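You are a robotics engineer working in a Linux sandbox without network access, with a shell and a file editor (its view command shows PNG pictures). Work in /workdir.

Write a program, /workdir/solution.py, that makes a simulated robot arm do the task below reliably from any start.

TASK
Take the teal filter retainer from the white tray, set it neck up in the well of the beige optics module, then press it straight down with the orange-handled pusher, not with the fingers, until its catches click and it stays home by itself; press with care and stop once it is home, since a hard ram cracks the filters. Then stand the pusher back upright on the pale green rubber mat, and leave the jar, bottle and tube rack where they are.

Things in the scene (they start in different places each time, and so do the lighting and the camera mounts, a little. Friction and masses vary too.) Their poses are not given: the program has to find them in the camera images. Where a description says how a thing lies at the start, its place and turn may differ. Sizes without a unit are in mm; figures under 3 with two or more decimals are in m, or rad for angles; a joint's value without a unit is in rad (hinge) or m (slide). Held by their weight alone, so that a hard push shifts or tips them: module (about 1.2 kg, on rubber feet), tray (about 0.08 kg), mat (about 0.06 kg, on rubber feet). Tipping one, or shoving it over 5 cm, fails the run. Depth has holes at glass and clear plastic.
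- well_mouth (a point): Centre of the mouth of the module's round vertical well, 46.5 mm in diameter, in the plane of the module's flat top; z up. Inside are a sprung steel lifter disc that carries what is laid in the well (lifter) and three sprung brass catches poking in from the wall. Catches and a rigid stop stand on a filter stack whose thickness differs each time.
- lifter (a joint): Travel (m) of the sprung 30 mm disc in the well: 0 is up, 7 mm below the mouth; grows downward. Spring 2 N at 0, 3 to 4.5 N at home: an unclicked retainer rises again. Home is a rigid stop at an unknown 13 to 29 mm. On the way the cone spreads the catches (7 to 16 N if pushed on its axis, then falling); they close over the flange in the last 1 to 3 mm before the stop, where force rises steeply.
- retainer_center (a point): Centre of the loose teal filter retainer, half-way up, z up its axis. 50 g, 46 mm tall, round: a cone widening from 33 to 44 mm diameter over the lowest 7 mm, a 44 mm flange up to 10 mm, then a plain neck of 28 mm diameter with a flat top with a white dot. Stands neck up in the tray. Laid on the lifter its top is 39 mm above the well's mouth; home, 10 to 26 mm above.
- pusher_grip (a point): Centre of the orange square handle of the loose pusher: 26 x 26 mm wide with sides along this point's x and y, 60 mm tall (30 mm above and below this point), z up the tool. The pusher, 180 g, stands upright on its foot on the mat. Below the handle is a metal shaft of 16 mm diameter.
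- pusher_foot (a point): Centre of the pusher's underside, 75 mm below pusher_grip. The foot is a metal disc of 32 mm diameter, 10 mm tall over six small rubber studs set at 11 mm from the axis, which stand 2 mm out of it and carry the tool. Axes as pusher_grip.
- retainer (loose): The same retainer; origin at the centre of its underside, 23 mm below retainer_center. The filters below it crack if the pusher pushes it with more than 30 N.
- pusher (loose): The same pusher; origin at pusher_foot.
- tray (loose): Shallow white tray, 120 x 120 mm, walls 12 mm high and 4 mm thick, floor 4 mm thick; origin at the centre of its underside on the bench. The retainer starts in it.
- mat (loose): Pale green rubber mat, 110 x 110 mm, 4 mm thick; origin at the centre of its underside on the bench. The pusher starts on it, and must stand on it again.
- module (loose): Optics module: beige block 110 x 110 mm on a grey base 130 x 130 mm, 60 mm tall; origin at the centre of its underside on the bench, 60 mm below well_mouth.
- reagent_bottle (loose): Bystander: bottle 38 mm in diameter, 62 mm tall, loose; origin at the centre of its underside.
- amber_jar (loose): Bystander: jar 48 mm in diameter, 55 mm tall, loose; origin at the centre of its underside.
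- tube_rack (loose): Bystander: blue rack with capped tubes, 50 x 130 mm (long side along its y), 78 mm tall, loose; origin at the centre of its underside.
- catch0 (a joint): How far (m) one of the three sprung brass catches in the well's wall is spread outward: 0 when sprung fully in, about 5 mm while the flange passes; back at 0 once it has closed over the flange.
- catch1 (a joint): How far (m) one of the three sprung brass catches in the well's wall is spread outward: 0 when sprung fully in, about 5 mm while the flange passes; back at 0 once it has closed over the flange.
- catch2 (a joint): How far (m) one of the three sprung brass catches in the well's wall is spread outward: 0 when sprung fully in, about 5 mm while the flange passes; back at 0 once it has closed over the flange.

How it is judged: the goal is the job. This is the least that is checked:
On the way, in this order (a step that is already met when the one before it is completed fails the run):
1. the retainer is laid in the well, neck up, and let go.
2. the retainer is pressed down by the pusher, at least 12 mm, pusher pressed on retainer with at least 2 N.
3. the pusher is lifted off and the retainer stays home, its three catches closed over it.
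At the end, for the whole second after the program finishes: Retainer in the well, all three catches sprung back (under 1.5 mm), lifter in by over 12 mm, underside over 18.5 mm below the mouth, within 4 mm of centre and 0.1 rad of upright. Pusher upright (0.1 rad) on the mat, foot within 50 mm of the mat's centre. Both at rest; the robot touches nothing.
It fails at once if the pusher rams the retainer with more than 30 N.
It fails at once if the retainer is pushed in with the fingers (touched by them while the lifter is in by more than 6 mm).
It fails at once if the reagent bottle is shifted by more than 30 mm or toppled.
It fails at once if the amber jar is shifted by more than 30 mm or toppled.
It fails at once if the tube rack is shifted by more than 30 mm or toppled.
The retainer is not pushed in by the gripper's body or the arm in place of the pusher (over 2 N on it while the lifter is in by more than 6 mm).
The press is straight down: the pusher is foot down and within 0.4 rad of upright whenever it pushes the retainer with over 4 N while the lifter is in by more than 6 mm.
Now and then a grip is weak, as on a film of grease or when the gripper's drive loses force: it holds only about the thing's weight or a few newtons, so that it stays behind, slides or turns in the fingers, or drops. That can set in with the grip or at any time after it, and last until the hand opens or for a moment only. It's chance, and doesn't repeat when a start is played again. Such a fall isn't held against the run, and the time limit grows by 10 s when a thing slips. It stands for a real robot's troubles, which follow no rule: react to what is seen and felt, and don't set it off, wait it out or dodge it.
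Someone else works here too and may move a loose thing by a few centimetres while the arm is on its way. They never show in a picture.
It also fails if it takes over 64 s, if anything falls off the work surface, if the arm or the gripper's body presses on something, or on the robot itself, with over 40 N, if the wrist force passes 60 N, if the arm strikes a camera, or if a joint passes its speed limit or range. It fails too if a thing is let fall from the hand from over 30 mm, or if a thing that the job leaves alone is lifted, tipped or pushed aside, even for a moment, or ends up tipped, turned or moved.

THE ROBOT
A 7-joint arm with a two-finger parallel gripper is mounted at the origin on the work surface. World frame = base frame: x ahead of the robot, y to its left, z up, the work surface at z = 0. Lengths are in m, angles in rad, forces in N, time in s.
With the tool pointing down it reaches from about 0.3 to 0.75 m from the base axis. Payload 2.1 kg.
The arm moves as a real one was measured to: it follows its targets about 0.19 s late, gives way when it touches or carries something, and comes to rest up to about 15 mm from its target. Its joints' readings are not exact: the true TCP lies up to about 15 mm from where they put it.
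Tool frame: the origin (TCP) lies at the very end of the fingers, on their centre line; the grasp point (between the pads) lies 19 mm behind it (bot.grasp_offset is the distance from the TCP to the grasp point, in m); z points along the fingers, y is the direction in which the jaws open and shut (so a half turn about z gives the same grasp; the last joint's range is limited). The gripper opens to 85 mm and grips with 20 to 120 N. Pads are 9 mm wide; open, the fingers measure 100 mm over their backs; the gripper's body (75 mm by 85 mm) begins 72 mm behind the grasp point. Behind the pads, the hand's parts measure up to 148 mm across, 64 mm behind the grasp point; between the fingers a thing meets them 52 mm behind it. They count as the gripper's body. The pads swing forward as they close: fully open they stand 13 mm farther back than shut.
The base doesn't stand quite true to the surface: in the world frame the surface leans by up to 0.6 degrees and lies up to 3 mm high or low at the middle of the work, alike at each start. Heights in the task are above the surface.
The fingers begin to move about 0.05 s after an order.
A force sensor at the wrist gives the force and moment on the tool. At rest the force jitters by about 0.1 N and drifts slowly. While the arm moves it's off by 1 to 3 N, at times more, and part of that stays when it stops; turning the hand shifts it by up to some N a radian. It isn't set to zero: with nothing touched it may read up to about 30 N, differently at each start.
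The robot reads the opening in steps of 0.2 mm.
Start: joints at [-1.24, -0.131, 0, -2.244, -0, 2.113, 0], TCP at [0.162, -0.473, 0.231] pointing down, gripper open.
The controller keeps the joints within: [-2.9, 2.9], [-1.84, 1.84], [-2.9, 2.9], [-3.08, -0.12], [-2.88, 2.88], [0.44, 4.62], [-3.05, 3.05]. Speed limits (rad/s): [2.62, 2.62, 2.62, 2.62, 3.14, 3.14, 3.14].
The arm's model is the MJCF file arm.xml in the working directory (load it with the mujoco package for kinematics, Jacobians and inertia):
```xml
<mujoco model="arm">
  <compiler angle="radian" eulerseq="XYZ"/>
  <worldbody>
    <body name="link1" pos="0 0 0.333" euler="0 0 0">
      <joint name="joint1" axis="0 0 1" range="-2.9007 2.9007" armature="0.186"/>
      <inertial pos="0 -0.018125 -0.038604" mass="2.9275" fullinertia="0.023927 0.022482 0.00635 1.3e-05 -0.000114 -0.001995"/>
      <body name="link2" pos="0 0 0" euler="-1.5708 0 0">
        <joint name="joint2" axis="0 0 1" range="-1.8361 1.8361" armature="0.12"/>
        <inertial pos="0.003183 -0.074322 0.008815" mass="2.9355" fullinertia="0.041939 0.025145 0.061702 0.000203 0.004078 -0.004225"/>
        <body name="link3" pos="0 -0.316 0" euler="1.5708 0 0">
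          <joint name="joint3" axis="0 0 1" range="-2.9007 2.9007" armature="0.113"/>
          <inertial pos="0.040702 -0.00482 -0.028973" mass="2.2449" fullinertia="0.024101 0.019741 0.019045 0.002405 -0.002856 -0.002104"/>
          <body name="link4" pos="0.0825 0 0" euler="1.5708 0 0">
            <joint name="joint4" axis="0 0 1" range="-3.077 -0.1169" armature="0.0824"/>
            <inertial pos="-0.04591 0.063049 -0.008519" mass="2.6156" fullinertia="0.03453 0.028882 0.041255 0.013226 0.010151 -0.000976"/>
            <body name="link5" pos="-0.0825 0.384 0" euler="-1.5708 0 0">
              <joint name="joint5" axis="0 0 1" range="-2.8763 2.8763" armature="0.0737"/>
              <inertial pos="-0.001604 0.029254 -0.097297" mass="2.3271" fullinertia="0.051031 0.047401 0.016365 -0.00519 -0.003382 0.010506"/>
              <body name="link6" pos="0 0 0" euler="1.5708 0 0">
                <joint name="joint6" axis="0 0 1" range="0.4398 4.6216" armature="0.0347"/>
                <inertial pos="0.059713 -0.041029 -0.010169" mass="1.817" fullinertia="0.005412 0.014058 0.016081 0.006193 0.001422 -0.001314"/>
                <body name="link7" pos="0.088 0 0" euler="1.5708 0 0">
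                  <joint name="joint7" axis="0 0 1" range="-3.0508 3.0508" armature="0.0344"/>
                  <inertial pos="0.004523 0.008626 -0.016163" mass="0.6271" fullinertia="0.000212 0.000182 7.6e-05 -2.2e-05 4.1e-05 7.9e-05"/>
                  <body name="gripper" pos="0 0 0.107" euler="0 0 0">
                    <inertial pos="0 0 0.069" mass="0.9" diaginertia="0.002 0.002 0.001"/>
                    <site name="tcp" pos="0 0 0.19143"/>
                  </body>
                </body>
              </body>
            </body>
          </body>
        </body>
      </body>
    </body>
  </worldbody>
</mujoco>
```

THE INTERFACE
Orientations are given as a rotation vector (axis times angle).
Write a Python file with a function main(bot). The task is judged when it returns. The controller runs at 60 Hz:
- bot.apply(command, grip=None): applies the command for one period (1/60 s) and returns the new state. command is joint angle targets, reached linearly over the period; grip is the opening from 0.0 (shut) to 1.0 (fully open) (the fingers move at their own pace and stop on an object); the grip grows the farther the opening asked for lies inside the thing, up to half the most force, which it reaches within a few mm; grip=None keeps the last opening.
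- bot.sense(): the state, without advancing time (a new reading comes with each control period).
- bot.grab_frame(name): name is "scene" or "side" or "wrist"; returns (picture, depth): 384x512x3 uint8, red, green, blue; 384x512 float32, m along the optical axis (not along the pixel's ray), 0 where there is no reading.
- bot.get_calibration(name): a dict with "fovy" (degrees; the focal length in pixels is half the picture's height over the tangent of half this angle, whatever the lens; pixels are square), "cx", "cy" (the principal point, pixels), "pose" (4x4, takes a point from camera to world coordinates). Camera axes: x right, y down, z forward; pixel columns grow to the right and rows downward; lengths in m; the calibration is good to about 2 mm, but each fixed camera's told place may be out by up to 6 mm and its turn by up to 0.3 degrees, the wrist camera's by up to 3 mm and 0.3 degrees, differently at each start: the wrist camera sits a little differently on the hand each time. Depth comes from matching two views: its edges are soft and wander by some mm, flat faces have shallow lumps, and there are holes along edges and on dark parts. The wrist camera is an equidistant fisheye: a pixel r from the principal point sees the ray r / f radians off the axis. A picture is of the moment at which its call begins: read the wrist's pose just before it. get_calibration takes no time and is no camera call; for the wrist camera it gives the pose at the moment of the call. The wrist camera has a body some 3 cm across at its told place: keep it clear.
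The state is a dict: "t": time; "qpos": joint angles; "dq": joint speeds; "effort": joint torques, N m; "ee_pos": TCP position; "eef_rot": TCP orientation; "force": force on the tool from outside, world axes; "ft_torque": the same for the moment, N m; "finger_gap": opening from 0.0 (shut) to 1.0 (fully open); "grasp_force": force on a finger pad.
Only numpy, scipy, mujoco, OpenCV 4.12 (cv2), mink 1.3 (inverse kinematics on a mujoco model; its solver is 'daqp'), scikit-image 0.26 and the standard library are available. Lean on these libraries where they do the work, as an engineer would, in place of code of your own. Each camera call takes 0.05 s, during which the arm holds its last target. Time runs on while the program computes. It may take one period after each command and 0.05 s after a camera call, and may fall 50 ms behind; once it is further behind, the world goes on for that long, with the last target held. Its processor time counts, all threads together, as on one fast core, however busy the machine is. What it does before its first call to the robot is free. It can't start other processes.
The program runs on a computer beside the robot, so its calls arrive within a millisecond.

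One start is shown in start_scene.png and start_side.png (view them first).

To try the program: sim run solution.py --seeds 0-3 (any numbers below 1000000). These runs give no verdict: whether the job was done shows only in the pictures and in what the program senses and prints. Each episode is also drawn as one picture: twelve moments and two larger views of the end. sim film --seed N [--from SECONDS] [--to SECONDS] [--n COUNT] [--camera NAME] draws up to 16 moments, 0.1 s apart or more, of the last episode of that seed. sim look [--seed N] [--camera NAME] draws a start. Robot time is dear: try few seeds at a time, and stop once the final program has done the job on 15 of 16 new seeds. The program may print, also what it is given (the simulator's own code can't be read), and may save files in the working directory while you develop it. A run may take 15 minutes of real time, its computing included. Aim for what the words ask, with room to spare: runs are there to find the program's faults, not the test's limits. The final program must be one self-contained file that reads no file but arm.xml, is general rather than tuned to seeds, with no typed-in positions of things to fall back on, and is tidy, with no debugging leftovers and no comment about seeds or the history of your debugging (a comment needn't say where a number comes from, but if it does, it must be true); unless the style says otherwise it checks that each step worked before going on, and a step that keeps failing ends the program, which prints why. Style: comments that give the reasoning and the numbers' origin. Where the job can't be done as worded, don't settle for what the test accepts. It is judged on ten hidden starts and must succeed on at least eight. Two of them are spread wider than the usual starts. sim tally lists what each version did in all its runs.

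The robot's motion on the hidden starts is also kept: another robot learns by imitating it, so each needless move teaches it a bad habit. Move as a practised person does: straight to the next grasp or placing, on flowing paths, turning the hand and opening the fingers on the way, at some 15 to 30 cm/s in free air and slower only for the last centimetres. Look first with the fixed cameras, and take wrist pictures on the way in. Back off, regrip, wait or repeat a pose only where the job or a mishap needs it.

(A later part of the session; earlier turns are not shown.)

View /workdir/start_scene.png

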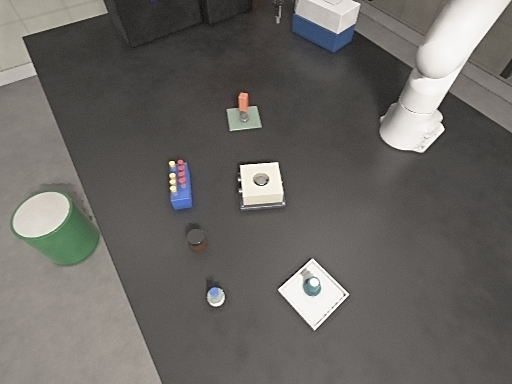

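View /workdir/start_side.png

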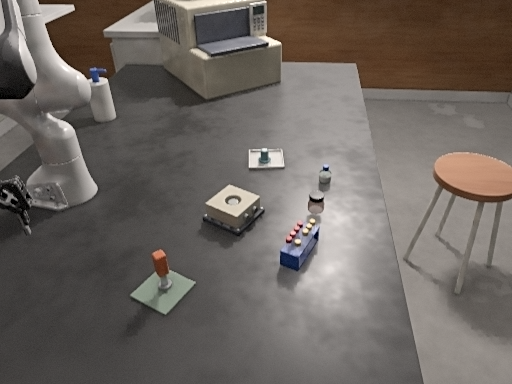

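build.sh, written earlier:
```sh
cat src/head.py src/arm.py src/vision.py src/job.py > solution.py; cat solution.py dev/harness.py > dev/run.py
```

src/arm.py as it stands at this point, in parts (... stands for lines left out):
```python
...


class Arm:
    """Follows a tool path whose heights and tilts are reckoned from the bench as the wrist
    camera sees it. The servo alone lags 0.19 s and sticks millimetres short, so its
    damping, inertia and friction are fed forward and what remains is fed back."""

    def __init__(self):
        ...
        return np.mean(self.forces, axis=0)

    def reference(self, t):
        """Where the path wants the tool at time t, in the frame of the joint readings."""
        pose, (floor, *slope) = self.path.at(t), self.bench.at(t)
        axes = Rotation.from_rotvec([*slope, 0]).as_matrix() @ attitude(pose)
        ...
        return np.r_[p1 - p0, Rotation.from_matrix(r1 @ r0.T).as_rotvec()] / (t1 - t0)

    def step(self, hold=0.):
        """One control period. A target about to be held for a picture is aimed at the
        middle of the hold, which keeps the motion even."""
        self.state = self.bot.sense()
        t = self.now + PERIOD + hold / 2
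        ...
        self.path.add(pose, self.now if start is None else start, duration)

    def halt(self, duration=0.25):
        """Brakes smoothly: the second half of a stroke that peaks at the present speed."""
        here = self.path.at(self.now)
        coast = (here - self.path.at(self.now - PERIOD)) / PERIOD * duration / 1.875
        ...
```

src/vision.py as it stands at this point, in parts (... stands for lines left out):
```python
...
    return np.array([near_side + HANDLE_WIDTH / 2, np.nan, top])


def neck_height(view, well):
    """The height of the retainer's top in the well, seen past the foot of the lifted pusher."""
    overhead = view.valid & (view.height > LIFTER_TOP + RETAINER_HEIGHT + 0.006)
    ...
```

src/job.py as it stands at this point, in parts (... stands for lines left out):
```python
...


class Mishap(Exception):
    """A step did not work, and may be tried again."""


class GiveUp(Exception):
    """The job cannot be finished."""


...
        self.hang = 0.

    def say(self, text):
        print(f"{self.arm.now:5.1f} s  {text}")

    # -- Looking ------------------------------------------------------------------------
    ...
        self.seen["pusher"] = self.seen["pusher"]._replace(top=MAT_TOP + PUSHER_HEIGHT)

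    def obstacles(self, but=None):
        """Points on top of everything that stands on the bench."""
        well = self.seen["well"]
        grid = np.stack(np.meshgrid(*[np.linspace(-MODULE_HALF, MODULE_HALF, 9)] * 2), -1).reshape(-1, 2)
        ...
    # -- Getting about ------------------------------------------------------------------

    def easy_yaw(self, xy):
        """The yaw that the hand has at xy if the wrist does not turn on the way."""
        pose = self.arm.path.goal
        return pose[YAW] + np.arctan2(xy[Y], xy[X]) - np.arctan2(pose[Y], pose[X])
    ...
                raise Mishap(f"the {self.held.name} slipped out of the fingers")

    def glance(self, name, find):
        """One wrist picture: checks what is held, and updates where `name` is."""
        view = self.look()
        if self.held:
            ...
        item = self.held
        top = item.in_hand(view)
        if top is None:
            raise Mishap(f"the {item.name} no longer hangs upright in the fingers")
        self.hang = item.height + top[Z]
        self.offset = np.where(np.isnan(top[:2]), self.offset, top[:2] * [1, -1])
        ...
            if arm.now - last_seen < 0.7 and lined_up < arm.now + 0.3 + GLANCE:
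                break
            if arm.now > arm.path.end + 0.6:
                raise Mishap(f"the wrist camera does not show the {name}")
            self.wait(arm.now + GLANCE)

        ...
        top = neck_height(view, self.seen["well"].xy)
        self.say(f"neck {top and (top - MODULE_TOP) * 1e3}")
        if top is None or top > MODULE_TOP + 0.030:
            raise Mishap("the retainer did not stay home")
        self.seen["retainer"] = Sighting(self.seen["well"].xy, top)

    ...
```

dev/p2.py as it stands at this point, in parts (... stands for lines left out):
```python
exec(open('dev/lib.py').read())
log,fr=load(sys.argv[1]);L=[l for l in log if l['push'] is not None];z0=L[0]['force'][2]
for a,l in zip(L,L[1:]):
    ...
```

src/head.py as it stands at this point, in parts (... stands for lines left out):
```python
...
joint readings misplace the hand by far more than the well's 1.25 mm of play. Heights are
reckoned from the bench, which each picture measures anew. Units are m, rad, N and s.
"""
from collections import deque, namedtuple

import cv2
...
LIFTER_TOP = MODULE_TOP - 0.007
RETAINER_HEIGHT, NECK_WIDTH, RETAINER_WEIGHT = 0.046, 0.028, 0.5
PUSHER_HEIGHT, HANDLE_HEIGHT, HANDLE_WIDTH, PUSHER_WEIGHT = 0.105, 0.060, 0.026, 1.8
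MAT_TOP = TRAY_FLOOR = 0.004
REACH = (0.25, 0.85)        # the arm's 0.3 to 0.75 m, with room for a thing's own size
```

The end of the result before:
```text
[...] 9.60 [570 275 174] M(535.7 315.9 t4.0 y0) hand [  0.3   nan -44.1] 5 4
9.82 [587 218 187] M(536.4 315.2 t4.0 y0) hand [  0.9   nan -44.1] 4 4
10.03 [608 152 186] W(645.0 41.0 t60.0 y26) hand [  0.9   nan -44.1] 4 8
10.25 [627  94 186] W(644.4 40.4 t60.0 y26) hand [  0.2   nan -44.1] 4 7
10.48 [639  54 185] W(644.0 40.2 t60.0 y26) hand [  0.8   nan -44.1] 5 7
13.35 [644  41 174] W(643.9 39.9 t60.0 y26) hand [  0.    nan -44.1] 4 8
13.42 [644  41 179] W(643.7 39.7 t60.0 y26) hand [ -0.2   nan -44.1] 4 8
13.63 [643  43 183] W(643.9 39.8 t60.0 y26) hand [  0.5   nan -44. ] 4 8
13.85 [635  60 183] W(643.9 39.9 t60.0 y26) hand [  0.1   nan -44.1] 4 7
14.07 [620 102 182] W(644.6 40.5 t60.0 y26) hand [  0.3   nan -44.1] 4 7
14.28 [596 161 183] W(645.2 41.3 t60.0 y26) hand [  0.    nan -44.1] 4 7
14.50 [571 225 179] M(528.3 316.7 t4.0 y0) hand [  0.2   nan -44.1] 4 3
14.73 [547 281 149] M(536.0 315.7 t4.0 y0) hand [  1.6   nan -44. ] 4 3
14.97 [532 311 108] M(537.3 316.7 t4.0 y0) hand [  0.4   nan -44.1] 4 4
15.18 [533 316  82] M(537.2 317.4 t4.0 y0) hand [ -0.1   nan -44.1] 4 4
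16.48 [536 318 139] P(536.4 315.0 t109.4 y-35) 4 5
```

```bash
cd /workdir; cat > src/arm.py <<'E'
# ---------------------------------------------------------------------------------------
# Motion
# ---------------------------------------------------------------------------------------
PERIOD = 1 / 60
SHUTTER = 0.05              # a camera call holds the arm's target this long

# The arm's servo, fitted to logged targets, angles and torques: springs and dampers on the
# joints plus a set at the flange, acting on a delayed target, against dry joint friction.
SERVO_DELAY = 0.07
JOINT_SPRING = np.diag([40., 30, 50, 25, 35, 25, 10])
JOINT_DAMPER = np.diag([4., 6, 5, 5, 3, 2, 1])
FLANGE_SPRING = np.diag([400.] * 3 + [15.] * 3)
FLANGE_DAMPER = np.diag([37.] * 3 + [2.] * 3)
JOINT_FRICTION = np.array([0.8, 1.2, 0.4, 0.9, 0.85, 0.65, 0.43])
JOINT_SAG = np.array([0.2, -1.15, 0, 0.3, 0, 0.1, 0])
# Feedback on top, tuned on a model of that servo to settle within 1 mm without hunting.
ERROR_GAIN, TRIM_RATE = 0.7, 3.
# The arm's spare freedom is spent on keeping joint 3 still, so the elbow stays up.
POSTURE_COST = np.array([1e-4, 1e-4, 1e-2, 1e-4, 1e-4, 1e-4, 1e-4])

# Cruising speeds (m/s, rad/s) and the time taken to reach them.
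CRUISE, CRUISE_TURN, RUN_UP = 0.27, 1.2, 0.45

# A pose is the TCP's x, y and height, the hand's yaw, and a horizontal rotation vector
# that swings the hand out of the vertical.
X, Y, Z, YAW = range(4)
POSE_PARTS = {"xy": slice(0, 2), "z": Z, "yaw": YAW, "swing": slice(4, 6)}
POINT_DOWN = np.diag([1., -1, -1])


def progress(t, duration):
    """The share of a stroke done at time t: smooth run-up, cruise, smooth run-down."""
    ramp = min(RUN_UP, duration / 2)

    def covered(s):
        u = np.clip(s / ramp, 0, 1)
        return ramp * (u ** 3 - u ** 4 / 2) + np.maximum(s - ramp, 0)

    return (covered(t) - covered(t - duration + ramp)) / (duration - ramp)


def stroke_time(distance, turn=0.):
    """A stroke too short to reach cruising speed keeps the same acceleration."""
    cruising = max(abs(distance) / CRUISE, abs(turn) / CRUISE_TURN)
    return cruising + RUN_UP if cruising > RUN_UP else max(2 * np.sqrt(cruising * RUN_UP), 0.3)


def attitude(pose):
    """The tool's axes in a pose."""
    turn = Rotation.from_rotvec([*pose[4:], 0]) * Rotation.from_euler("z", pose[YAW])
    return turn.as_matrix() @ POINT_DOWN


class Strokes:
    """A sum of smooth strokes. They overlap freely, so corners are rounded and a goal can
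    be corrected on the way without stopping."""

    def __init__(self, start):
        self.reset(start)

    def reset(self, value):
        self.goal = np.array(value, float)
        self.strokes = []
        self.end = 0.

    def add(self, goal, start, duration):
        self.strokes.append((goal - self.goal, start, duration))
        self.goal = np.array(goal, float)
        self.end = max(self.end, start + duration)

    def at(self, t):
        return self.goal - sum(step * (1 - progress(t - start, duration))
                               for step, start, duration in self.strokes if t < start + duration)


class Kinematics:
    """Inverse kinematics that carries on from its last solution."""

    def __init__(self, model, q):
        self.configuration = mink.Configuration(model, np.array(q))
        self.tool = mink.FrameTask("tcp", "site", position_cost=1., orientation_cost=0.5)
        self.posture = mink.PostureTask(model, cost=POSTURE_COST)
        self.posture.set_target(model.jnt_range.mean(axis=1))
        self.limits = [mink.ConfigurationLimit(model)]

    def solve(self, position, axes):
        self.tool.set_target(
            mink.SE3.from_rotation_and_translation(mink.SO3.from_matrix(axes), position))
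        for _ in range(2):
            change = mink.solve_ik(self.configuration, [self.tool, self.posture], 1., "daqp",
                                   damping=1e-6, limits=self.limits)
            self.configuration.integrate_inplace(change, 1.)
        return self.configuration.q


class Arm:
    """Follows a tool path whose heights and tilts are reckoned from the bench as the wrist
    camera sees it. The servo alone lags 0.19 s and sticks millimetres short, so its
    damping, inertia and friction are fed forward and what remains is fed back."""

    def __init__(self, bot):
        self.model = mujoco.MjModel.from_xml_path("arm.xml")
        self.bot = bot
        self.state = bot.sense()
        self.ik = Kinematics(self.model, self.state["qpos"])
        axes = Rotation.from_rotvec(self.state["eef_rot"]).as_matrix()
        self.path = Strokes([*self.state["ee_pos"], np.arctan2(axes[Y, X], axes[X, X]), 0, 0])
        self.bench = Strokes([0, 0, 0])     # its height under the TCP and its two slopes
        self.planned = deque([(self.now, self.state["qpos"])], maxlen=12)
        self.trim = JOINT_SAG.copy()
        self.opening = GAP_MAX
        self.load = 0.                      # weight carried
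        self.push = None                    # downward force asked for while pressing
        self.sinking = 0.                   # the TCP's measured downward speed
        self.recent_forces = deque(maxlen=6)

    @property
    def now(self):
        return self.state["t"]

    @property
    def tcp(self):
        return self.state["ee_pos"] - [0, 0, self.bench.goal[0]]

    @property
    def gap(self):
        return self.state["finger_gap"] * GAP_MAX

    def reference(self, t):
        """Where the path wants the tool at time t, in the frame of the joint readings."""
        pose, (floor, *slope) = self.path.at(t), self.bench.at(t)
        axes = Rotation.from_rotvec([*slope, 0]).as_matrix() @ attitude(pose)
        return pose[:3] + [0, 0, floor], axes

    def step(self, hold=0.):
        """One control period. A target about to be held for a picture is aimed at the
        middle of the hold, which keeps the motion even."""
        self.state = self.bot.sense()
        t, h = self.now + PERIOD + hold / 2, 2 * PERIOD
        references = [self.reference(t + offset) for offset in (-h, 0, h)]
        q = self.ik.solve(*references[1])
        self.planned.append((t, q))

        data = self.ik.configuration.data
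        flange, tool, inertial = np.zeros((6, 7)), np.zeros((6, 7)), np.zeros(7)
        mujoco.mj_forward(self.model, data)
        mujoco.mj_jacBody(self.model, data, flange[:3], flange[3:], self.model.body("gripper").id)
        mujoco.mj_jacSite(self.model, data, tool[:3], tool[3:], self.model.site("tcp").id)
        spring = JOINT_SPRING + flange.T @ FLANGE_SPRING @ flange
        damper = JOINT_DAMPER + flange.T @ FLANGE_DAMPER @ flange
        to_joints = np.linalg.solve(tool.T @ tool + np.diag(POSTURE_COST ** 2 + 1e-6), tool.T)
        before, after = (to_joints @ np.r_[p1 - p0, Rotation.from_matrix(r1 @ r0.T).as_rotvec()] / h
                         for (p0, r0), (p1, r1) in zip(references, references[1:]))
        speed = (before + after) / 2
        mujoco.mj_mulM(self.model, data, inertial, (after - before) / h)

        times, angles = zip(*self.planned)
        due = [np.interp(self.now - SERVO_DELAY, times, joint) for joint in np.transpose(angles)]
        error = due - self.state["qpos"]
        if self.push is not None:       # the force asked for replaces the vertical feedback
            error -= to_joints[:, Z] * (tool[Z] @ error)
        # The integral trims what is static; at speed the error is mostly one of timing.
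        rate = TRIM_RATE / (1 + speed @ speed / 0.3 ** 2)
        self.trim = np.clip(self.trim + rate * PERIOD * spring @ error,
                            JOINT_SAG - 1.5 * JOINT_FRICTION, JOINT_SAG + 1.5 * JOINT_FRICTION)
        # Friction is offset by a little less than its full value, so that it still damps.
        torque = (damper @ speed + inertial + self.trim
                  + 0.9 * JOINT_FRICTION * np.tanh((speed + 4 * error) / 0.02)
                  + tool[Z] * (self.load - (self.push or 0.)))
        target = q + ERROR_GAIN * error + np.linalg.solve(spring, torque)
        low, high = self.model.jnt_range.T
        self.state = self.bot.apply(np.clip(target, low + 0.02, high - 0.02), self.opening / GAP_MAX)
        self.sinking = -tool[Z] @ self.state["dq"]
        self.recent_forces.append(self.state["force"][Z])

    def run_until(self, t):
        while self.now < t:
            self.step()

    def move(self, duration, start=None, **parts):
        """Adds a stroke that changes the named parts of the pose."""
        pose = self.path.goal.copy()
        for name, value in parts.items():
            pose[POSE_PARTS[name]] = value
        self.path.add(pose, self.now if start is None else start, duration)

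    def halt(self, duration=0.25):
        """Brakes smoothly: the second half of a stroke that peaks at the present speed."""
        here = self.path.at(self.now)
        coast = (here - self.path.at(self.now - PERIOD)) / PERIOD * duration / 2
        self.path.reset(here - coast)
        self.path.add(here + coast, self.now - duration, 2 * duration)

    def rehearse(self, q, start, end):
        """Tries a move between two poses on the model. Returns the joint angles at its end
        and the time it needs at 1 rad/s a joint, or None if it comes near a joint's limit."""
        ik, (low, high) = Kinematics(self.model, q), self.model.jnt_range.T
        poses = np.linspace(start, end, 13)
        angles = np.array([ik.solve(pose[:3], attitude(pose)) for pose in poses])
        missed = np.linalg.norm(ik.tool.compute_error(ik.configuration))
        if missed > 0.003 or np.any((angles < low + 0.12) | (angles > high - 0.12)):
            return None
        return angles[-1], abs(np.diff(angles, axis=0)).max() * (len(poses) - 1) + RUN_UP


E
python - <<'E'
s=open('src/vision.py').read()
a=s.index('def neck_height')
s=s[:a]+'''def flange_height(view, well):
    """The height of the retainer's flange, the lowest teal that shows in the well."""
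    points = view.points(view.coloured(TEAL) & view.valid)
    points = points[apart(points, well) < WELL_RADIUS]
    return np.percentile(points[:, Z], 20) if len(points) > 50 else None


def find_fallen(view, item, near):
    """The grip point and axis of a thing that is not upright, by fitting its profile, as
    a body of revolution, to the depth of it. Returns None unless the fit is close."""
    patch = view.patch(closed(view.coloured(item.colour)), 4e-4, near)
    if patch is None:
        return None
    own = ~grown(~(patch & view.valid), 1)
    if own.sum() < 60:
        return None
    middle, top = np.median(view.points(own), axis=0), np.percentile(view.height[own], 95)
    # The pusher's bare shaft and foot tell which end is which.
    level = view.valid & ~view.fingers & (view.height > top - 0.012) & (view.height < top + 0.008)
    points = view.points(own | ~grown(~level, 1))
    points = points[apart(points, middle) < 0.8 * item.height]
    points = points[::1 + len(points) // 300]
    corners = np.array(item.profile) / 1e3 - [item.grip, 0]
    profile = cKDTree(np.linspace(corners[:-1], corners[1:], 200).reshape(-1, 2))

    def direction(bearing, rise):
        return np.array([np.cos(rise) * np.cos(bearing), np.cos(rise) * np.sin(bearing), np.sin(rise)])

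    def misfit_mm(p):
        relative, axis = points - p[:3], direction(*p[3:])
        return 1e3 * profile.query(np.c_[relative @ axis, np.linalg.norm(np.cross(relative, axis), axis=1)])[0]

    guesses = [np.r_[middle - [0, 0, item.width / 2], bearing, rise]
               for bearing in np.arange(12) * np.pi / 6 for rise in (-0.1, 1.)]
    guesses.sort(key=lambda p: np.log1p(misfit_mm(p) ** 2 / 9).sum())
    fit = min((least_squares(misfit_mm, p, loss="cauchy", f_scale=1.5, max_nfev=25, diff_step=None,
                             x_scale=[0.01, 0.01, 0.01, 0.3, 0.3]) for p in guesses[:5]),
              key=lambda result: result.cost)
    return (fit.x[:3], direction(*fit.x[3:])) if np.median(fit.fun) < 2 else None


'''
s=s.replace(", diff_step=None","")
open('src/vision.py','w').write(s)
E
cat > src/job.py <<'E'
# ---------------------------------------------------------------------------------------
# The job
# ---------------------------------------------------------------------------------------
OPEN = 0.056                # leaves 14 mm beside the neck, 10 mm beside a handle's corners
GLANCE = 0.15               # motion between two wrist pictures
HEADROOM = 0.02             # kept between whatever travels and whatever it passes over
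LAID_TOP = LIFTER_TOP + RETAINER_HEIGHT
TRIES = 4

# The press. Logged presses show the catches resisting evenly for about 6.5 mm, letting go
# over the next 3 mm, and the stop coming 3 mm after that.
PRESS_SPEED = 0.022
CATCH_FORCE = 5.            # more than the lifter's 4.5 N, less than the catches' least 7 N
CATCH_EDGE, CATCH_PAST = 0.0062, 0.009
HOME_FORCE = 11.            # past the catches, only the stop can resist with this much
MOST_FORCE = 23.            # above catches and lifter together (20.5 N), well short of 30 N

# hang: how far the underside is carried below the fingertips. grip: how far up the axis a
# fallen one is gripped. profile: corners of its outline as (height, radius) in mm.
Item = namedtuple("Item", "name find in_hand colour height width weight hang grip profile")
# The fingertips stay 8 mm above the flange, and so 11 mm above the module at the well.
RETAINER = Item("retainer", find_retainer, retainer_in_hand, TEAL, RETAINER_HEIGHT, NECK_WIDTH,
                RETAINER_WEIGHT, hang=0.018, grip=0.031,
                profile=((0, 0), (0, 16.5), (7, 22), (10, 22), (10, 14), (46, 14), (46, 0)))
# The pads lie wholly on the handle, whose top stays 27 mm short of the hand.
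PUSHER = Item("pusher", find_pusher, pusher_in_hand, ORANGE, PUSHER_HEIGHT, HANDLE_WIDTH,
              PUSHER_WEIGHT, hang=0.061, grip=0.078,
              profile=((2, 0), (2, 16), (12, 16), (12, 8), (45, 8), (45, 14.5), (105, 14.5), (105, 0)))


class Mishap(Exception):
    """A step did not work, and may be tried again."""


class BadGrip(Mishap):
    """What is held has to be gripped afresh."""


class GiveUp(Exception):
    """The job cannot be finished."""


def slanted(grip_point, bearing, lean, yaw):
    """The pose that has a point 10 mm behind the fingertips, the hand leaning to `bearing`."""
    toward = np.array([np.cos(bearing), np.sin(bearing)])
    tcp = grip_point - 0.010 * np.r_[np.sin(lean) * toward, np.cos(lean)]
    return np.r_[tcp, yaw, lean * turned(toward, np.pi / 2)]


class Job:
    def __init__(self, bot):
        self.bot = bot
        self.lenses = {name: pixel_rays(bot.get_calibration(name), name == "wrist")
                       for name in ("scene", "side", "wrist")}
        self.arm = Arm(bot)
        self.seen = {}              # the latest sighting of retainer, pusher, well and mat
        self.bystanders = None      # points on the tops of the other things
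        self.tray_spot = None       # where the retainer stood
        self.held = None
        self.hang = 0.
        self.offset = np.zeros(2)   # from the TCP to the held thing's axis, at zero yaw
        self.support = 0.           # height of what the held thing was picked from
        self.misses = 0             # pictures in a row that did not show it upright
        self.presses = 0

    def say(self, text):
        print(f"{self.arm.now:5.1f} s  {text}")

    # -- Looking ------------------------------------------------------------------------

    def look(self, camera="wrist"):
        arm = self.arm
        arm.step(hold=SHUTTER)
        state, pose = self.bot.sense(), self.bot.get_calibration(camera)["pose"]
        rgb, depth = self.bot.grab_frame(camera)
        arm.state = self.bot.sense()
        if camera != "wrist":
            return View(rgb, depth, self.lenses[camera], pose, np.array([np.mean(REACH), 0, 0]))
        view = WristView(rgb, depth, self.lenses[camera], pose, state)
        arm.bench.add(view.bench, arm.now, 0.5)
        return view

    def find_from_afar(self, name, cameras, views):
        """Asks the cameras in turn; `views` keeps their pictures for further questions."""
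        find = {"retainer": lambda view: rough_place(view, TEAL),
                "pusher": lambda view: rough_place(view, ORANGE),
                "well": rough_module, "mat": find_mat}[name]
        for camera in cameras:
            if camera not in views:
                views[camera] = self.look(camera)
            sighting = find(views[camera])
            if sighting:
                self.seen[name] = sighting
                return True
        return False

    def survey(self):
        views = {}
        for name in ("retainer", "pusher", "well", "mat"):
            if not self.find_from_afar(name, ("scene", "side"), views):
                raise GiveUp(f"the fixed cameras do not show the {name}")
        for item, floor in ((RETAINER, TRAY_FLOOR), (PUSHER, MAT_TOP)):
            self.seen[item.name] = Sighting(self.seen[item.name].xy, floor + item.height)
        self.tray_spot = self.seen["retainer"].xy
        # Depth smears edges along the rays, so the rims of things are left out, and with
        # them the only things over 90 mm tall: the pusher and the robot.
        view = views["scene"]
        points = view.points(view.valid & ~grown(view.valid & (view.height < 0.02), 1)
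                             & ~grown(view.valid & (view.height > 0.09), 5))
        for name, radius in (("retainer", 0.035), ("pusher", 0.035), ("well", 0.085)):
            points = points[apart(points, self.seen[name].xy) > radius]
        self.bystanders = points[in_reach(points)]

    def glance(self, name, find):
        """One wrist picture: checks what is held, and updates where `name` is."""
        view = self.look()
        if self.held:
            self.check_hold(view)
        near = self.seen[name].xy
        sighting = find(view, near) if apart(view.pivot, near) < 0.15 else None
        if sighting:
            self.seen[name] = sighting
        return sighting

    def check_hold(self, view):
        """Measures how the held thing hangs. If it has crept down in the air, the path is
        raised to match; if it has stayed behind or turned, it needs a new grip."""
        arm, item = self.arm, self.held
        top = item.in_hand(view)
        self.misses = 0 if top is not None else self.misses + 1
        if self.misses > 1:
            raise BadGrip(f"the {item.name} no longer hangs upright in the fingers")
        if top is None:
            return
        # The pads centre both things alike, so the neck's y holds for the handle too.
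        self.offset = np.where(np.isnan(top[:2]), self.offset, top[:2] * [1, -1])
        slide = item.height + top[Z] - self.hang
        if abs(slide) < 0.001:
            return
        self.hang += slide
        if self.hang > item.hang + 0.004 and abs(view.pivot[Z] - self.hang - self.support) < 0.003:
            raise BadGrip(f"the {item.name} stayed behind")
        if slide > 0.003:
            self.say(f"the {item.name} slid {slide * 1e3:.0f} mm in the fingers")
        arm.move(stroke_time(slide), z=arm.path.goal[Z] + slide)

    # -- Getting about ------------------------------------------------------------------

    def obstacles(self, but=None):
        """Points on top of everything that stands on the bench."""
        well = self.seen["well"]
        grid = (np.indices((9, 9)).reshape(2, -1).T / 4 - 1) * MODULE_HALF
        parts = [self.bystanders, np.c_[well.xy + turned(grid, well.yaw), np.full(len(grid), well.top)]]
        for item in (RETAINER, PUSHER):
            if item not in (self.held, but):
                parts.append([[*self.seen[item.name].xy, self.seen[item.name].top]])
        return np.vstack(parts)

    def room(self, pose, item):
        """The gap between the open hand and the nearest thing other than `item`. The hand
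        is taken as a wedge that widens from the fingertips to enclose links and camera."""
        points = self.obstacles(but=item)
        x, y, z = ((np.vstack([points, points * [1, 1, 0.5]]) - pose[:3]) @ attitude(pose)).T
        half_x, half_y = np.clip(0.012 - 0.4 * z, 0, 0.085), np.clip(OPEN / 2 + 0.01 - 0.5 * z, 0, 0.085)
        return np.max([abs(x) - half_x, abs(y) - half_y, z], axis=0).min()

    def easy_yaw(self, xy):
        """The yaw that the hand has at xy if the wrist does not turn on the way."""
        pose = self.arm.path.goal
        return pose[YAW] + np.arctan2(xy[Y], xy[X]) - np.arctan2(pose[Y], pose[X])

    def travel(self, xy, z, yaw):
        """Plans one arc to xy that ends at height z, or higher if things there need it.
        Rising, crossing and sinking overlap as far as the things under the path allow."""
        arm = self.arm
        start = arm.path.goal.copy()
        distance, turn = apart(xy, start), abs(yaw - start[YAW])
        shares, points = np.linspace(0, 1, 40), self.obstacles()
        under = cKDTree(points[:, :2]).query_ball_point(np.linspace(start[:2], xy, len(shares)), 0.06)
        needed = np.array([points[i, Z].max(initial=TRAY_WALL) for i in under]) + HEADROOM + self.hang
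        z = max(z, needed[-1])
        crest = max(needed.max() + 0.003, z, start[Z])
        rise, cross = stroke_time(crest - start[Z]), stroke_time(distance, turn)
        sink = max(1.3 * stroke_time(crest - z), cross / 2)
        across = progress(shares * cross, cross)
        under_way = (across * distance > 0.003) | (across * turn > 0.1)

        def clears(cross_from, sink_from):
            t = cross_from + shares * cross
            height = (start[Z] + (crest - start[Z]) * progress(t, rise)
                      - (crest - z) * progress(t - sink_from, sink))
            return np.all(height[under_way] > np.interp(across, shares, needed)[under_way] - 0.005)

        cross_from = next((t for t in np.arange(0, rise, 0.03) if clears(t, rise + cross)), rise)
        arrival = cross_from + cross
        sink_from = next((t for t in np.arange(max(arrival - sink, 0), arrival, 0.03)
                          if clears(cross_from, t)), arrival)
        arm.move(rise, z=crest)
        arm.move(cross, arm.now + cross_from, xy=xy, yaw=yaw)
        arm.move(sink, arm.now + sink_from, z=z)

    def steer(self, xy, yaw):
        """Bends the path towards a fresh aim."""
        arm = self.arm
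        shift, turn = apart(xy, arm.path.goal), yaw - arm.path.goal[YAW]
        if shift > 0.0003 or abs(turn) > 0.04:
            arm.move(max(stroke_time(shift, turn), min(0.5, arm.path.end - arm.now)), xy=xy, yaw=yaw)

    def wait(self, until):
        """Runs on, all the while feeling that a held thing is still between the pads."""
        while self.arm.now < until:
            self.arm.step()
            if self.held and self.arm.gap < self.held.width - 0.006:
                raise BadGrip(f"the {self.held.name} slipped from the pads")

    def close_in(self, name, find, aim, hover, speed):
        """Travels to `hover` above the xy, z and yaw given by aim() and flows on into the
        last descent, at a mean `speed`. Wrist pictures of `name` steer all the way."""
        arm = self.arm
        xy, z, yaw = aim()
        self.travel(xy, z + hover, yaw)
        last_seen = -np.inf
        while True:
            if (self.held or apart(arm.tcp, xy) < 0.2) and self.glance(name, find):
                last_seen = arm.now
                xy, z, yaw = aim()
                self.steer(xy, yaw)
            lined_up = next(t for t in np.arange(arm.now, max(arm.now, arm.path.end) + 0.1, 0.05) if np.all(
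                abs(arm.path.at(t) - arm.path.goal) < [0.003, 0.003, 0.012, 0.1, 0.05, 0.05]))
            # In its first 0.3 s the descent covers less than the hover height.
            if arm.now - last_seen < 0.7 and lined_up - 0.3 < arm.now + GLANCE:
                break
            if arm.now > arm.path.end + 0.6:
                raise Mishap(f"the wrist camera does not show the {name}")
            self.wait(arm.now + GLANCE)

        z = aim()[1]
        drop = arm.path.goal[Z] - z
        arm.move(max(drop / speed, stroke_time(drop)), max(arm.now, lined_up - 0.3), z=z)
        finish = arm.path.end
        while arm.now + GLANCE < finish - 0.3:
            self.wait(arm.now + GLANCE)
            if self.glance(name, find):
                xy, _, yaw = aim()
                if apart(xy, arm.path.goal) > 0.008:
                    raise Mishap(f"the {name} is no longer where it was")
                self.steer(xy, yaw)

    def bring_to(self, name, find, height, hover):
        """Brings the held thing's underside down to `height` over the middle of `name`."""
        yaw = self.easy_yaw(self.seen[name].xy)
        self.close_in(name, find, lambda: (self.seen[name].xy - turned(self.offset, yaw),
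                                           height + self.hang, yaw), hover, speed=0.04)
        self.wait(self.arm.path.end)

    # -- Gripping -----------------------------------------------------------------------

    def grip(self, item):
        """Closes the fingers as the hand comes to rest, and checks what they hold."""
        arm = self.arm
        arm.run_until(arm.path.end - 0.1)
        arm.opening = item.width - 0.012    # far enough inside for the full grip
        deadline, gaps = arm.now + 1., deque([np.inf], maxlen=4)
        while arm.now < deadline and (gaps[0] - arm.gap > 0.0003 or arm.state["grasp_force"] < 3):
            gaps.append(arm.gap)
            arm.step()
        self.held, self.misses, arm.load = item, 0, item.weight
        if abs(arm.gap - item.width) > 0.005:   # a true grip reads 1 to 3 mm under
            raise BadGrip(f"the fingers did not close squarely on the {item.name}")

    def let_go(self):
        arm, item = self.arm, self.held
        self.seen[item.name] = Sighting(arm.tcp[:2], arm.tcp[Z] - self.hang + item.height)
        self.held, self.hang, arm.load, arm.opening = None, 0., 0., OPEN
        self.offset[X] = 0.
        deadline = arm.now + 0.8
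        while arm.gap < item.width + 0.014 and arm.now < deadline:
            arm.step()

    def pick(self, item):
        arm = self.arm
        arm.opening = OPEN
        xy, top, _ = self.seen[item.name]
        z, easy = top - item.height + item.hang, self.easy_yaw(xy)
        # The least turn of the wrist that keeps the hand 25 mm clear of the neighbours.
        yaw = min(easy + np.linspace(-np.pi / 2, np.pi / 2, 13), key=lambda yaw: abs(yaw - easy)
                  + 100 * max(0., 0.025 - self.room(np.r_[xy, z, yaw, 0, 0], item)))

        def aim():
            nonlocal yaw
            xy, top, faces = self.seen[item.name]
            if faces is not None:
                yaw += wrap(faces - yaw, np.pi / 2)
            return xy - turned(self.offset, yaw), top - item.height + item.hang, yaw

        if apart(arm.path.goal, xy) < 0.008 and self.glance(item.name, item.find):
            # After a slip it still stands between the fingers: no need to back off.
            yaw = arm.path.goal[YAW]
            xy, z, yaw = aim()
            self.steer(xy, yaw)
            arm.move(1.3 * stroke_time(z - arm.path.goal[Z]), z=z)
        else:
            self.close_in(item.name, item.find, aim, item.height - item.hang + 0.03, speed=0.07)
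        self.hang, self.support = item.hang, self.seen[item.name].top - item.height
        if item is RETAINER and self.support < TRAY_WALL and apart(xy, self.tray_spot) < 0.01:
            self.tray_spot = self.seen["retainer"].xy
        self.grip(item)

    # -- The three steps ----------------------------------------------------------------

    def retainer_is_laid(self):
        xy, top, _ = self.seen["retainer"]
        return apart(xy, self.seen["well"].xy) < 0.004 and abs(top - LAID_TOP) < 0.004

    def lay_retainer(self):
        arm = self.arm
        if not self.held:
            if self.retainer_is_laid():
                return
            self.pick(RETAINER)
        self.bring_to("well", find_well, LIFTER_TOP, hover=0.035)
        if arm.tcp[Z] - arm.path.goal[Z] > 0.004:
            raise Mishap("the retainer did not go into the well")
        self.let_go()
        if not (self.glance("retainer", find_retainer) and self.retainer_is_laid()):
            raise Mishap("the retainer does not sit on the lifter")

    def press(self):
        """Pushes down until the stop is felt.

        The arm is a 5.5 kg mass on a soft spring. Left to itself it would lunge into the
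        stop when the catches let go, at about twice their force, and the servo's delay is
        too long to brake once that is felt. So the push is taken off ahead of time, from
        where the catches were first met. The gains were tuned on a model of that lunge."""
        arm = self.arm
        zero, deadline = np.mean(arm.recent_forces), arm.now + 7.
        effort, caught, heights = 2., None, deque([np.inf], maxlen=9)
        self.presses += 1
        try:
            while True:
                force, foot, speed = arm.state["force"][Z] - zero, arm.tcp[Z] - self.hang, arm.sinking
                if caught is None and force > CATCH_FORCE:
                    caught = foot
                advance = -np.inf if caught is None else caught - foot
                if advance < 0.003 and force < CATCH_FORCE - 2:     # only a bump
                    caught = None
                heights.append(foot)
                # If a press has failed, the feel of the click is not trusted again.
                clicked = advance > CATCH_PAST and self.presses == 1
                if force > MOST_FORCE or clicked and force > HOME_FORCE and heights[0] - foot < 0.0005:
                    return
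                if foot < MODULE_TOP + 0.006:       # home is at least 10 mm above the mouth
                    self.presses -= 1
                    raise BadGrip("the pusher slid up in the fingers")
                if arm.now > deadline:
                    raise Mishap("the press met no stop")

                rate = 1600 * (PRESS_SPEED - speed)
                effort += PERIOD * (min(rate, 15.) if force > 16 else rate)
                effort = np.clip(effort, 0, MOST_FORCE + 7)
                at_edge = advance + SERVO_DELAY * speed > CATCH_EDGE or speed > 0.05
                relief = np.clip((speed - 0.003) / 0.019, 0, 1) if at_edge else 0.
                if relief:
                    effort = min(effort, force + 0.5)
                arm.push = effort - relief * max(effort - CATCH_FORCE, 0.) + 20 * (PRESS_SPEED - speed)
                arm.path.reset([*arm.path.goal[:2], arm.tcp[Z], *arm.path.goal[3:]])
                arm.step()
        finally:
            arm.push = None

    def press_home(self):
        arm = self.arm
        if not self.held:
            self.pick(PUSHER)
        self.bring_to("well", find_well, LAID_TOP + 0.001, hover=0.025)
        self.press()
        # Unclicked, the retainer follows the pusher up until its flange is above the mouth;
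        # home, the flange is at least 10 mm below it.
        clear = LAID_TOP + HEADROOM + self.hang
        arm.move(stroke_time(clear - arm.path.goal[Z]), z=clear)
        self.support = arm.tcp[Z] - self.hang
        self.wait(arm.now + 0.62 * (arm.path.end - arm.now))
        view = self.look()
        self.check_hold(view)
        flange = flange_height(view, self.seen["well"].xy)
        if flange is None or flange > MODULE_TOP - 0.005:
            raise Mishap("the retainer did not stay home")
        self.seen["retainer"] = Sighting(self.seen["well"].xy, self.support)

    def pusher_is_back(self):
        xy, top, _ = self.seen["pusher"]
        return apart(xy, self.seen["mat"].xy) < 0.035 and abs(top - MAT_TOP - PUSHER_HEIGHT) < 0.003

    def return_pusher(self):
        arm = self.arm
        if not self.held and not self.pusher_is_back():
            self.pick(PUSHER)
        if self.held:
            # Aimed 1 mm low, so that the studs surely carry it when the fingers open.
            self.bring_to("mat", find_mat, MAT_TOP - 0.001, hover=0.03)
            self.let_go()
        clear = max(MAT_TOP + PUSHER_HEIGHT + 0.03, arm.path.goal[Z])
        arm.move(stroke_time(clear - arm.path.goal[Z]), z=clear)
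        arm.run_until(arm.path.end)
        if not (self.glance("pusher", find_pusher) and self.pusher_is_back()):
            raise Mishap("the pusher does not stand on the mat")

    # -- Putting things right -----------------------------------------------------------

    def safe_spot(self, item):
        """A place known to be flat and free: the one that the thing came from."""
        return np.r_[self.tray_spot, TRAY_FLOOR] if item is RETAINER else np.r_[self.seen["mat"].xy, MAT_TOP]

    def give_up_grip(self):
        """Opens the hand, first setting down whatever still hangs in it."""
        arm, item = self.arm, self.held
        view = self.look()
        top = item.in_hand(view)
        if top is not None:
            self.hang = item.height + top[Z]
        on_retainer = (item is PUSHER and apart(arm.tcp, self.seen["well"].xy) < 0.005
                       and arm.tcp[Z] - self.hang < LAID_TOP + 0.002)
        if arm.gap > arm.opening + 0.0006 and not on_retainer:
            if apart(arm.path.goal, self.seen[item.name].xy) > 0.008:
                *xy, self.support = self.safe_spot(item)
                self.travel(np.array(xy), self.support + self.hang + 0.03, self.easy_yaw(xy))
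                arm.run_until(arm.path.end - 0.2)
            z = self.support + self.hang
            if z < arm.path.goal[Z] - 0.002:
                arm.move(1.3 * stroke_time(z - arm.path.goal[Z]), z=z)
        arm.run_until(arm.path.end)
        self.let_go()

    def stand_up(self, item, grip_point, axis):
        """Grips a fallen thing with the hand leaning towards its top, turns it upright by
        leaning the other way, and sets it down. Of the ways to lean and turn, takes the
        quickest that the joints allow and that keeps clear of the neighbours."""
        arm = self.arm
        bearing, fall = np.arctan2(axis[Y], axis[X]), np.arccos(axis[Z])
        spot = self.safe_spot(item) + [0, 0, item.grip]
        here, q = arm.path.goal.copy(), arm.planned[-1][1]
        lift = self.obstacles(but=item)[:, Z].max() + HEADROOM + item.grip

        def raised(pose, z):
            return np.r_[pose[:2], z, pose[3:]]

        def rehearsed(q, poses):
            times = []
            for start, end in zip(poses, poses[1:]):
                result = arm.rehearse(q, start, end)
                if result is None:
                    return None
                q = result[0]
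                times.append(max(result[1], 1.3 * stroke_time(np.linalg.norm(end[:3] - start[:3]))))
            return q, times

        plans = []
        for share, flip in product((0.5, 0.35), (-np.pi, 0, np.pi)):
            lean = fall if fall < 0.6 else share * fall
            yaw = here[YAW] + wrap(bearing - here[YAW], np.pi) + flip
            take = slanted(grip_point, bearing, lean, yaw)
            going = [here, raised(take, here[Z]), take]
            there = fall - lean < 1.2 and self.room(take, item) > 0.004 and rehearsed(q, going)
            for turn in (0, 0.8, -0.8, 1.6, -1.6, 2.4, -2.4) if there else ():
                put = slanted(spot, bearing + turn, lean - fall, yaw + turn)
                bringing = [take, raised(take, lift), raised(put, lift), put]
                back = self.room(put, item) > 0.015 and rehearsed(there[0], bringing)
                if back:
                    plans.append((there[1] + back[1], going[1:] + bringing[1:]))
                    break
            if plans and share != 0.5:
                break
        if not plans:
            raise GiveUp(f"the {item.name} has fallen where the hand cannot stand it up")
        times, poses = min(plans, key=lambda plan: sum(plan[0]))
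        take, put = poses[1], poses[-1]

        def follow(poses, times):
            arm.state = self.bot.sense()
            for pose, duration in zip(poses, times):
                arm.path.add(pose, max(arm.now, arm.path.end - 0.2), duration)

        follow(poses[:1], times[:1])
        arm.run_until(arm.path.end)
        again = find_fallen(self.look(), item, grip_point)
        if again is None or np.linalg.norm(again[0] - grip_point) > 0.015 or again[1] @ axis < 0.95:
            follow([here], times[:1])
            arm.run_until(arm.path.end)
            return
        follow([take + np.r_[again[0] - grip_point, 0, 0, 0]], times[1:2])
        try:
            self.grip(item)
            follow(poses[2:], times[2:])
            self.wait(arm.path.end)
        except BadGrip as mishap:
            self.say(mishap)
            arm.halt()
            arm.run_until(arm.path.end)
        self.hang = arm.tcp[Z] - spot[Z] + item.grip
        self.let_go()
        # The fingers leave straight up; only above the thing does the hand straighten.
        above = raised(arm.path.goal, max(arm.path.goal[Z], spot[Z] - item.grip + item.height + 0.035))
        upright = np.r_[above[:3], above[YAW], 0, 0]
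        follow([above, upright], [stroke_time(above[Z] - put[Z]), times[3]])
        arm.run_until(arm.path.end)

    def find_again(self, item):
        """Finds a thing that is not where it was meant to be, and sees that it stands."""
        arm = self.arm
        for _ in range(TRIES):
            view = self.look()
            sighting = item.find(view, self.seen[item.name].xy)
            if sighting:
                self.seen[item.name] = sighting
                return
            if not self.find_from_afar(item.name, ("wrist", "scene", "side"), {"wrist": view}):
                # The hand may be hiding it from all three.
                arm.move(stroke_time(0.08), z=min(arm.path.goal[Z] + 0.08, 0.3))
                arm.run_until(arm.path.end)
                continue
            xy, top, _ = self.seen[item.name]
            self.travel(xy, max(top + 0.06, 0.11), self.easy_yaw(xy))
            arm.run_until(arm.path.end)
            view = self.look()
            fallen = not item.find(view, xy) and find_fallen(view, item, xy)
            if fallen:
                self.say(f"standing the {item.name} up")
                self.stand_up(item, *fallen)
        raise GiveUp(f"the {item.name} cannot be found standing")

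    def recover(self, mishap, item):
        self.arm.halt()
        if self.held and isinstance(mishap, BadGrip):
            self.give_up_grip()
        if not self.held:
            self.find_again(item)
        views = {}
        for name, find in (("well", find_well), ("mat", find_mat)):
            if name in str(mishap):
                self.find_from_afar(name, ("wrist", "scene", "side"), views)

    def run(self):
        self.survey()
        for step, item, outcome in ((self.lay_retainer, RETAINER, "the retainer is laid in the well"),
                                    (self.press_home, PUSHER, "the retainer stays home"),
                                    (self.return_pusher, PUSHER, "the pusher stands on the mat")):
            for attempt in range(1, TRIES + 1):
                try:
                    step()
                    break
                except Mishap as mishap:
                    if attempt == TRIES:
                        raise GiveUp(f"{TRIES} tries failed; the last time {mishap}") from None
                    self.say(mishap)
                    self.recover(mishap, item)
            self.say(outcome)


def main(bot):
    job = Job(bot)
    try:
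        job.run()
    except GiveUp as reason:
        job.say(f"stopping: {reason}")
        job.arm.halt()
        job.arm.run_until(job.arm.path.end)
E
sed -i 's/^from collections import deque, namedtuple/&\nfrom itertools import product/; s/^MAT_TOP = TRAY_FLOOR = 0.004/MAT_TOP, TRAY_FLOOR, TRAY_WALL = 0.004, 0.004, 0.012/' src/head.py
cat > dev/fl.py <<'E'
exec(open('dev/lib.py').read())
for k,w,ts in(('0672',(.644,.040),(10.25,10.48,13.35,13.42,13.63)),('2519',(.534,-.0538),(11.5,11.7,16.5,16.72,16.93))):
    fr=load(k)[1];print([(t,round(flange_height(view(at(fr,t)),np.array(w))*1e3,1)) for t in ts])
E
python dev/fl.py
python - <<'E'
s=open('/workdir/dev/harness.py').read()
s=s.replace("        key=","""        L=[l for l in r.log if l['push'] is not None]
        if L:
            F=np.array([l['force'][2] for l in L]);F-=F[0];top=np.array([l['ee_pos'][2]-l['floor']-l['hang']-.06 for l in L])*1e3
            print('PRESS %.1fs max %.1f catch %.1f top %.1f'%(len(L)/60,F.max(),F[top>top[-1]+3].max(),top[-1]))
        key=""")
open('/workdir/dev/harness.py','w').write(s)
E
sh build.sh; sim run dev/run.py --seeds 2-9
```

```text
[(10.25, np.float64(62.3)), (10.48, np.float64(62.2)), (13.35, np.float64(67.9)), (13.42, np.float64(68.2)), (13.63, np.float64(66.6))]
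[(11.5, np.float64(62.8)), (11.7, np.float64(63.0)), (16.5, np.float64(39.8)), (16.72, np.float64(40.2)), (16.93, np.float64(40.6))]
seed 2: ran (17.4 s, 0.1 s of it while the program computed)
  peaks (forces smoothed over 0.04 s; joint_speed as a share of its limit): {'wrist_N': 9.9, 'joint_speed': 0.29}; upsets: ['module was moved 19 mm at 4.0 s']
  printed:
      5.9 s  the retainer is laid in the well
     12.9 s  the retainer stays home
     16.0 s  the pusher stands on the mat
    PRESS 1.9s max 12.7 catch 12.7 top 12.0
    LOG 0139
seed 3: ran (17.3 s)
  peaks (forces smoothed over 0.04 s; joint_speed as a share of its limit): {'wrist_N': 10.36, 'joint_speed': 0.44}; upsets: ['module was moved 25 mm at 1.8 s']
  printed:
      5.6 s  the retainer is laid in the well
     13.3 s  the retainer stays home
     16.0 s  the pusher stands on the mat
    PRESS 2.5s max 11.2 catch 10.5 top 11.3
    LOG 2261
seed 4: ran (16.82 s, 0.09 s of it while the program computed)
  peaks (forces smoothed over 0.04 s; joint_speed as a share of its limit): {'wrist_N': 10.97, 'joint_speed': 0.3}
  printed:
      5.5 s  the retainer is laid in the well
     12.5 s  the retainer stays home
     15.4 s  the pusher stands on the mat
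    PRESS 2.4s max 11.6 catch 9.3 top 15.7
    LOG 5601
seed 5: ran (19.45 s, 0.1 s of it while the program computed)
  peaks (forces smoothed over 0.04 s; joint_speed as a share of its limit): {'wrist_N': 10.7, 'joint_speed': 0.53}
  printed:
      6.5 s  the retainer is laid in the well
     15.0 s  the retainer stays home
     18.1 s  the pusher stands on the mat
    PRESS 2.3s max 11.6 catch 10.3 top 15.6
    LOG 1087
seed 6: ran (19.03 s, 0.07 s of it while the program computed)
  peaks (forces smoothed over 0.04 s; joint_speed as a share of its limit): {'wrist_N': 10.07, 'joint_speed': 0.42}
  printed:
      5.9 s  the retainer slid 4 mm in the fingers
      7.6 s  the retainer is laid in the well
     15.2 s  the retainer stays home
     17.7 s  the pusher stands on the mat
    PRESS 2.6s max 10.8 catch 10.7 top 12.6
    LOG 2502
seed 7: ran (17.52 s, 0.11 s of it while the program computed)
  peaks (forces smoothed over 0.04 s; joint_speed as a share of its limit): {'wrist_N': 10.71, 'joint_speed': 0.43}
  printed:
      5.8 s  the retainer is laid in the well
     13.0 s  the retainer stays home
     16.1 s  the pusher stands on the mat
    PRESS 1.6s max 11.2 catch 9.2 top 23.8
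    LOG 1238
seed 8: ran (18.87 s, 0.05 s of it while the program computed)
  peaks (forces smoothed over 0.04 s; joint_speed as a share of its limit): {'wrist_N': 11.2, 'joint_speed': 0.35}; upsets: ['module was moved 16 mm at 6.1 s']
  printed:
      7.6 s  the retainer is laid in the well
     14.5 s  the retainer stays home
     17.5 s  the pusher stands on the mat
    PRESS 1.5s max 11.1 catch 8.7 top 20.9
    LOG 0118
seed 9: ran (20.8 s, 0.05 s of it while the program computed)
  peaks (forces smoothed over 0.04 s; joint_speed as a share of its limit): {'wrist_N': 21.19, 'joint_speed': 0.27}; upsets: ['module was moved 22 mm at 5.3 s']
  printed:
      6.7 s  the retainer is laid in the well
     13.7 s  the retainer did not stay home
     16.8 s  the retainer stays home
     19.4 s  the pusher stands on the mat
    PRESS 4.3s max 22.6 catch 10.1 top 12.8
    LOG 2370
seed 2 drawn, picture: /workdir/pics/film_23_2.png
seed 3 drawn, picture: /workdir/pics/film_23_3.png
seed 4 drawn, picture: /workdir/pics/film_23_4.png
seed 5 drawn, picture: /workdir/pics/film_23_5.png
seed 6 drawn, picture: /workdir/pics/film_23_6.png
seed 7 drawn, picture: /workdir/pics/film_23_7.png
seed 8 drawn, picture: /workdir/pics/film_23_8.png
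seed 9 drawn, picture: /workdir/pics/film_23_9.png
8 run
```

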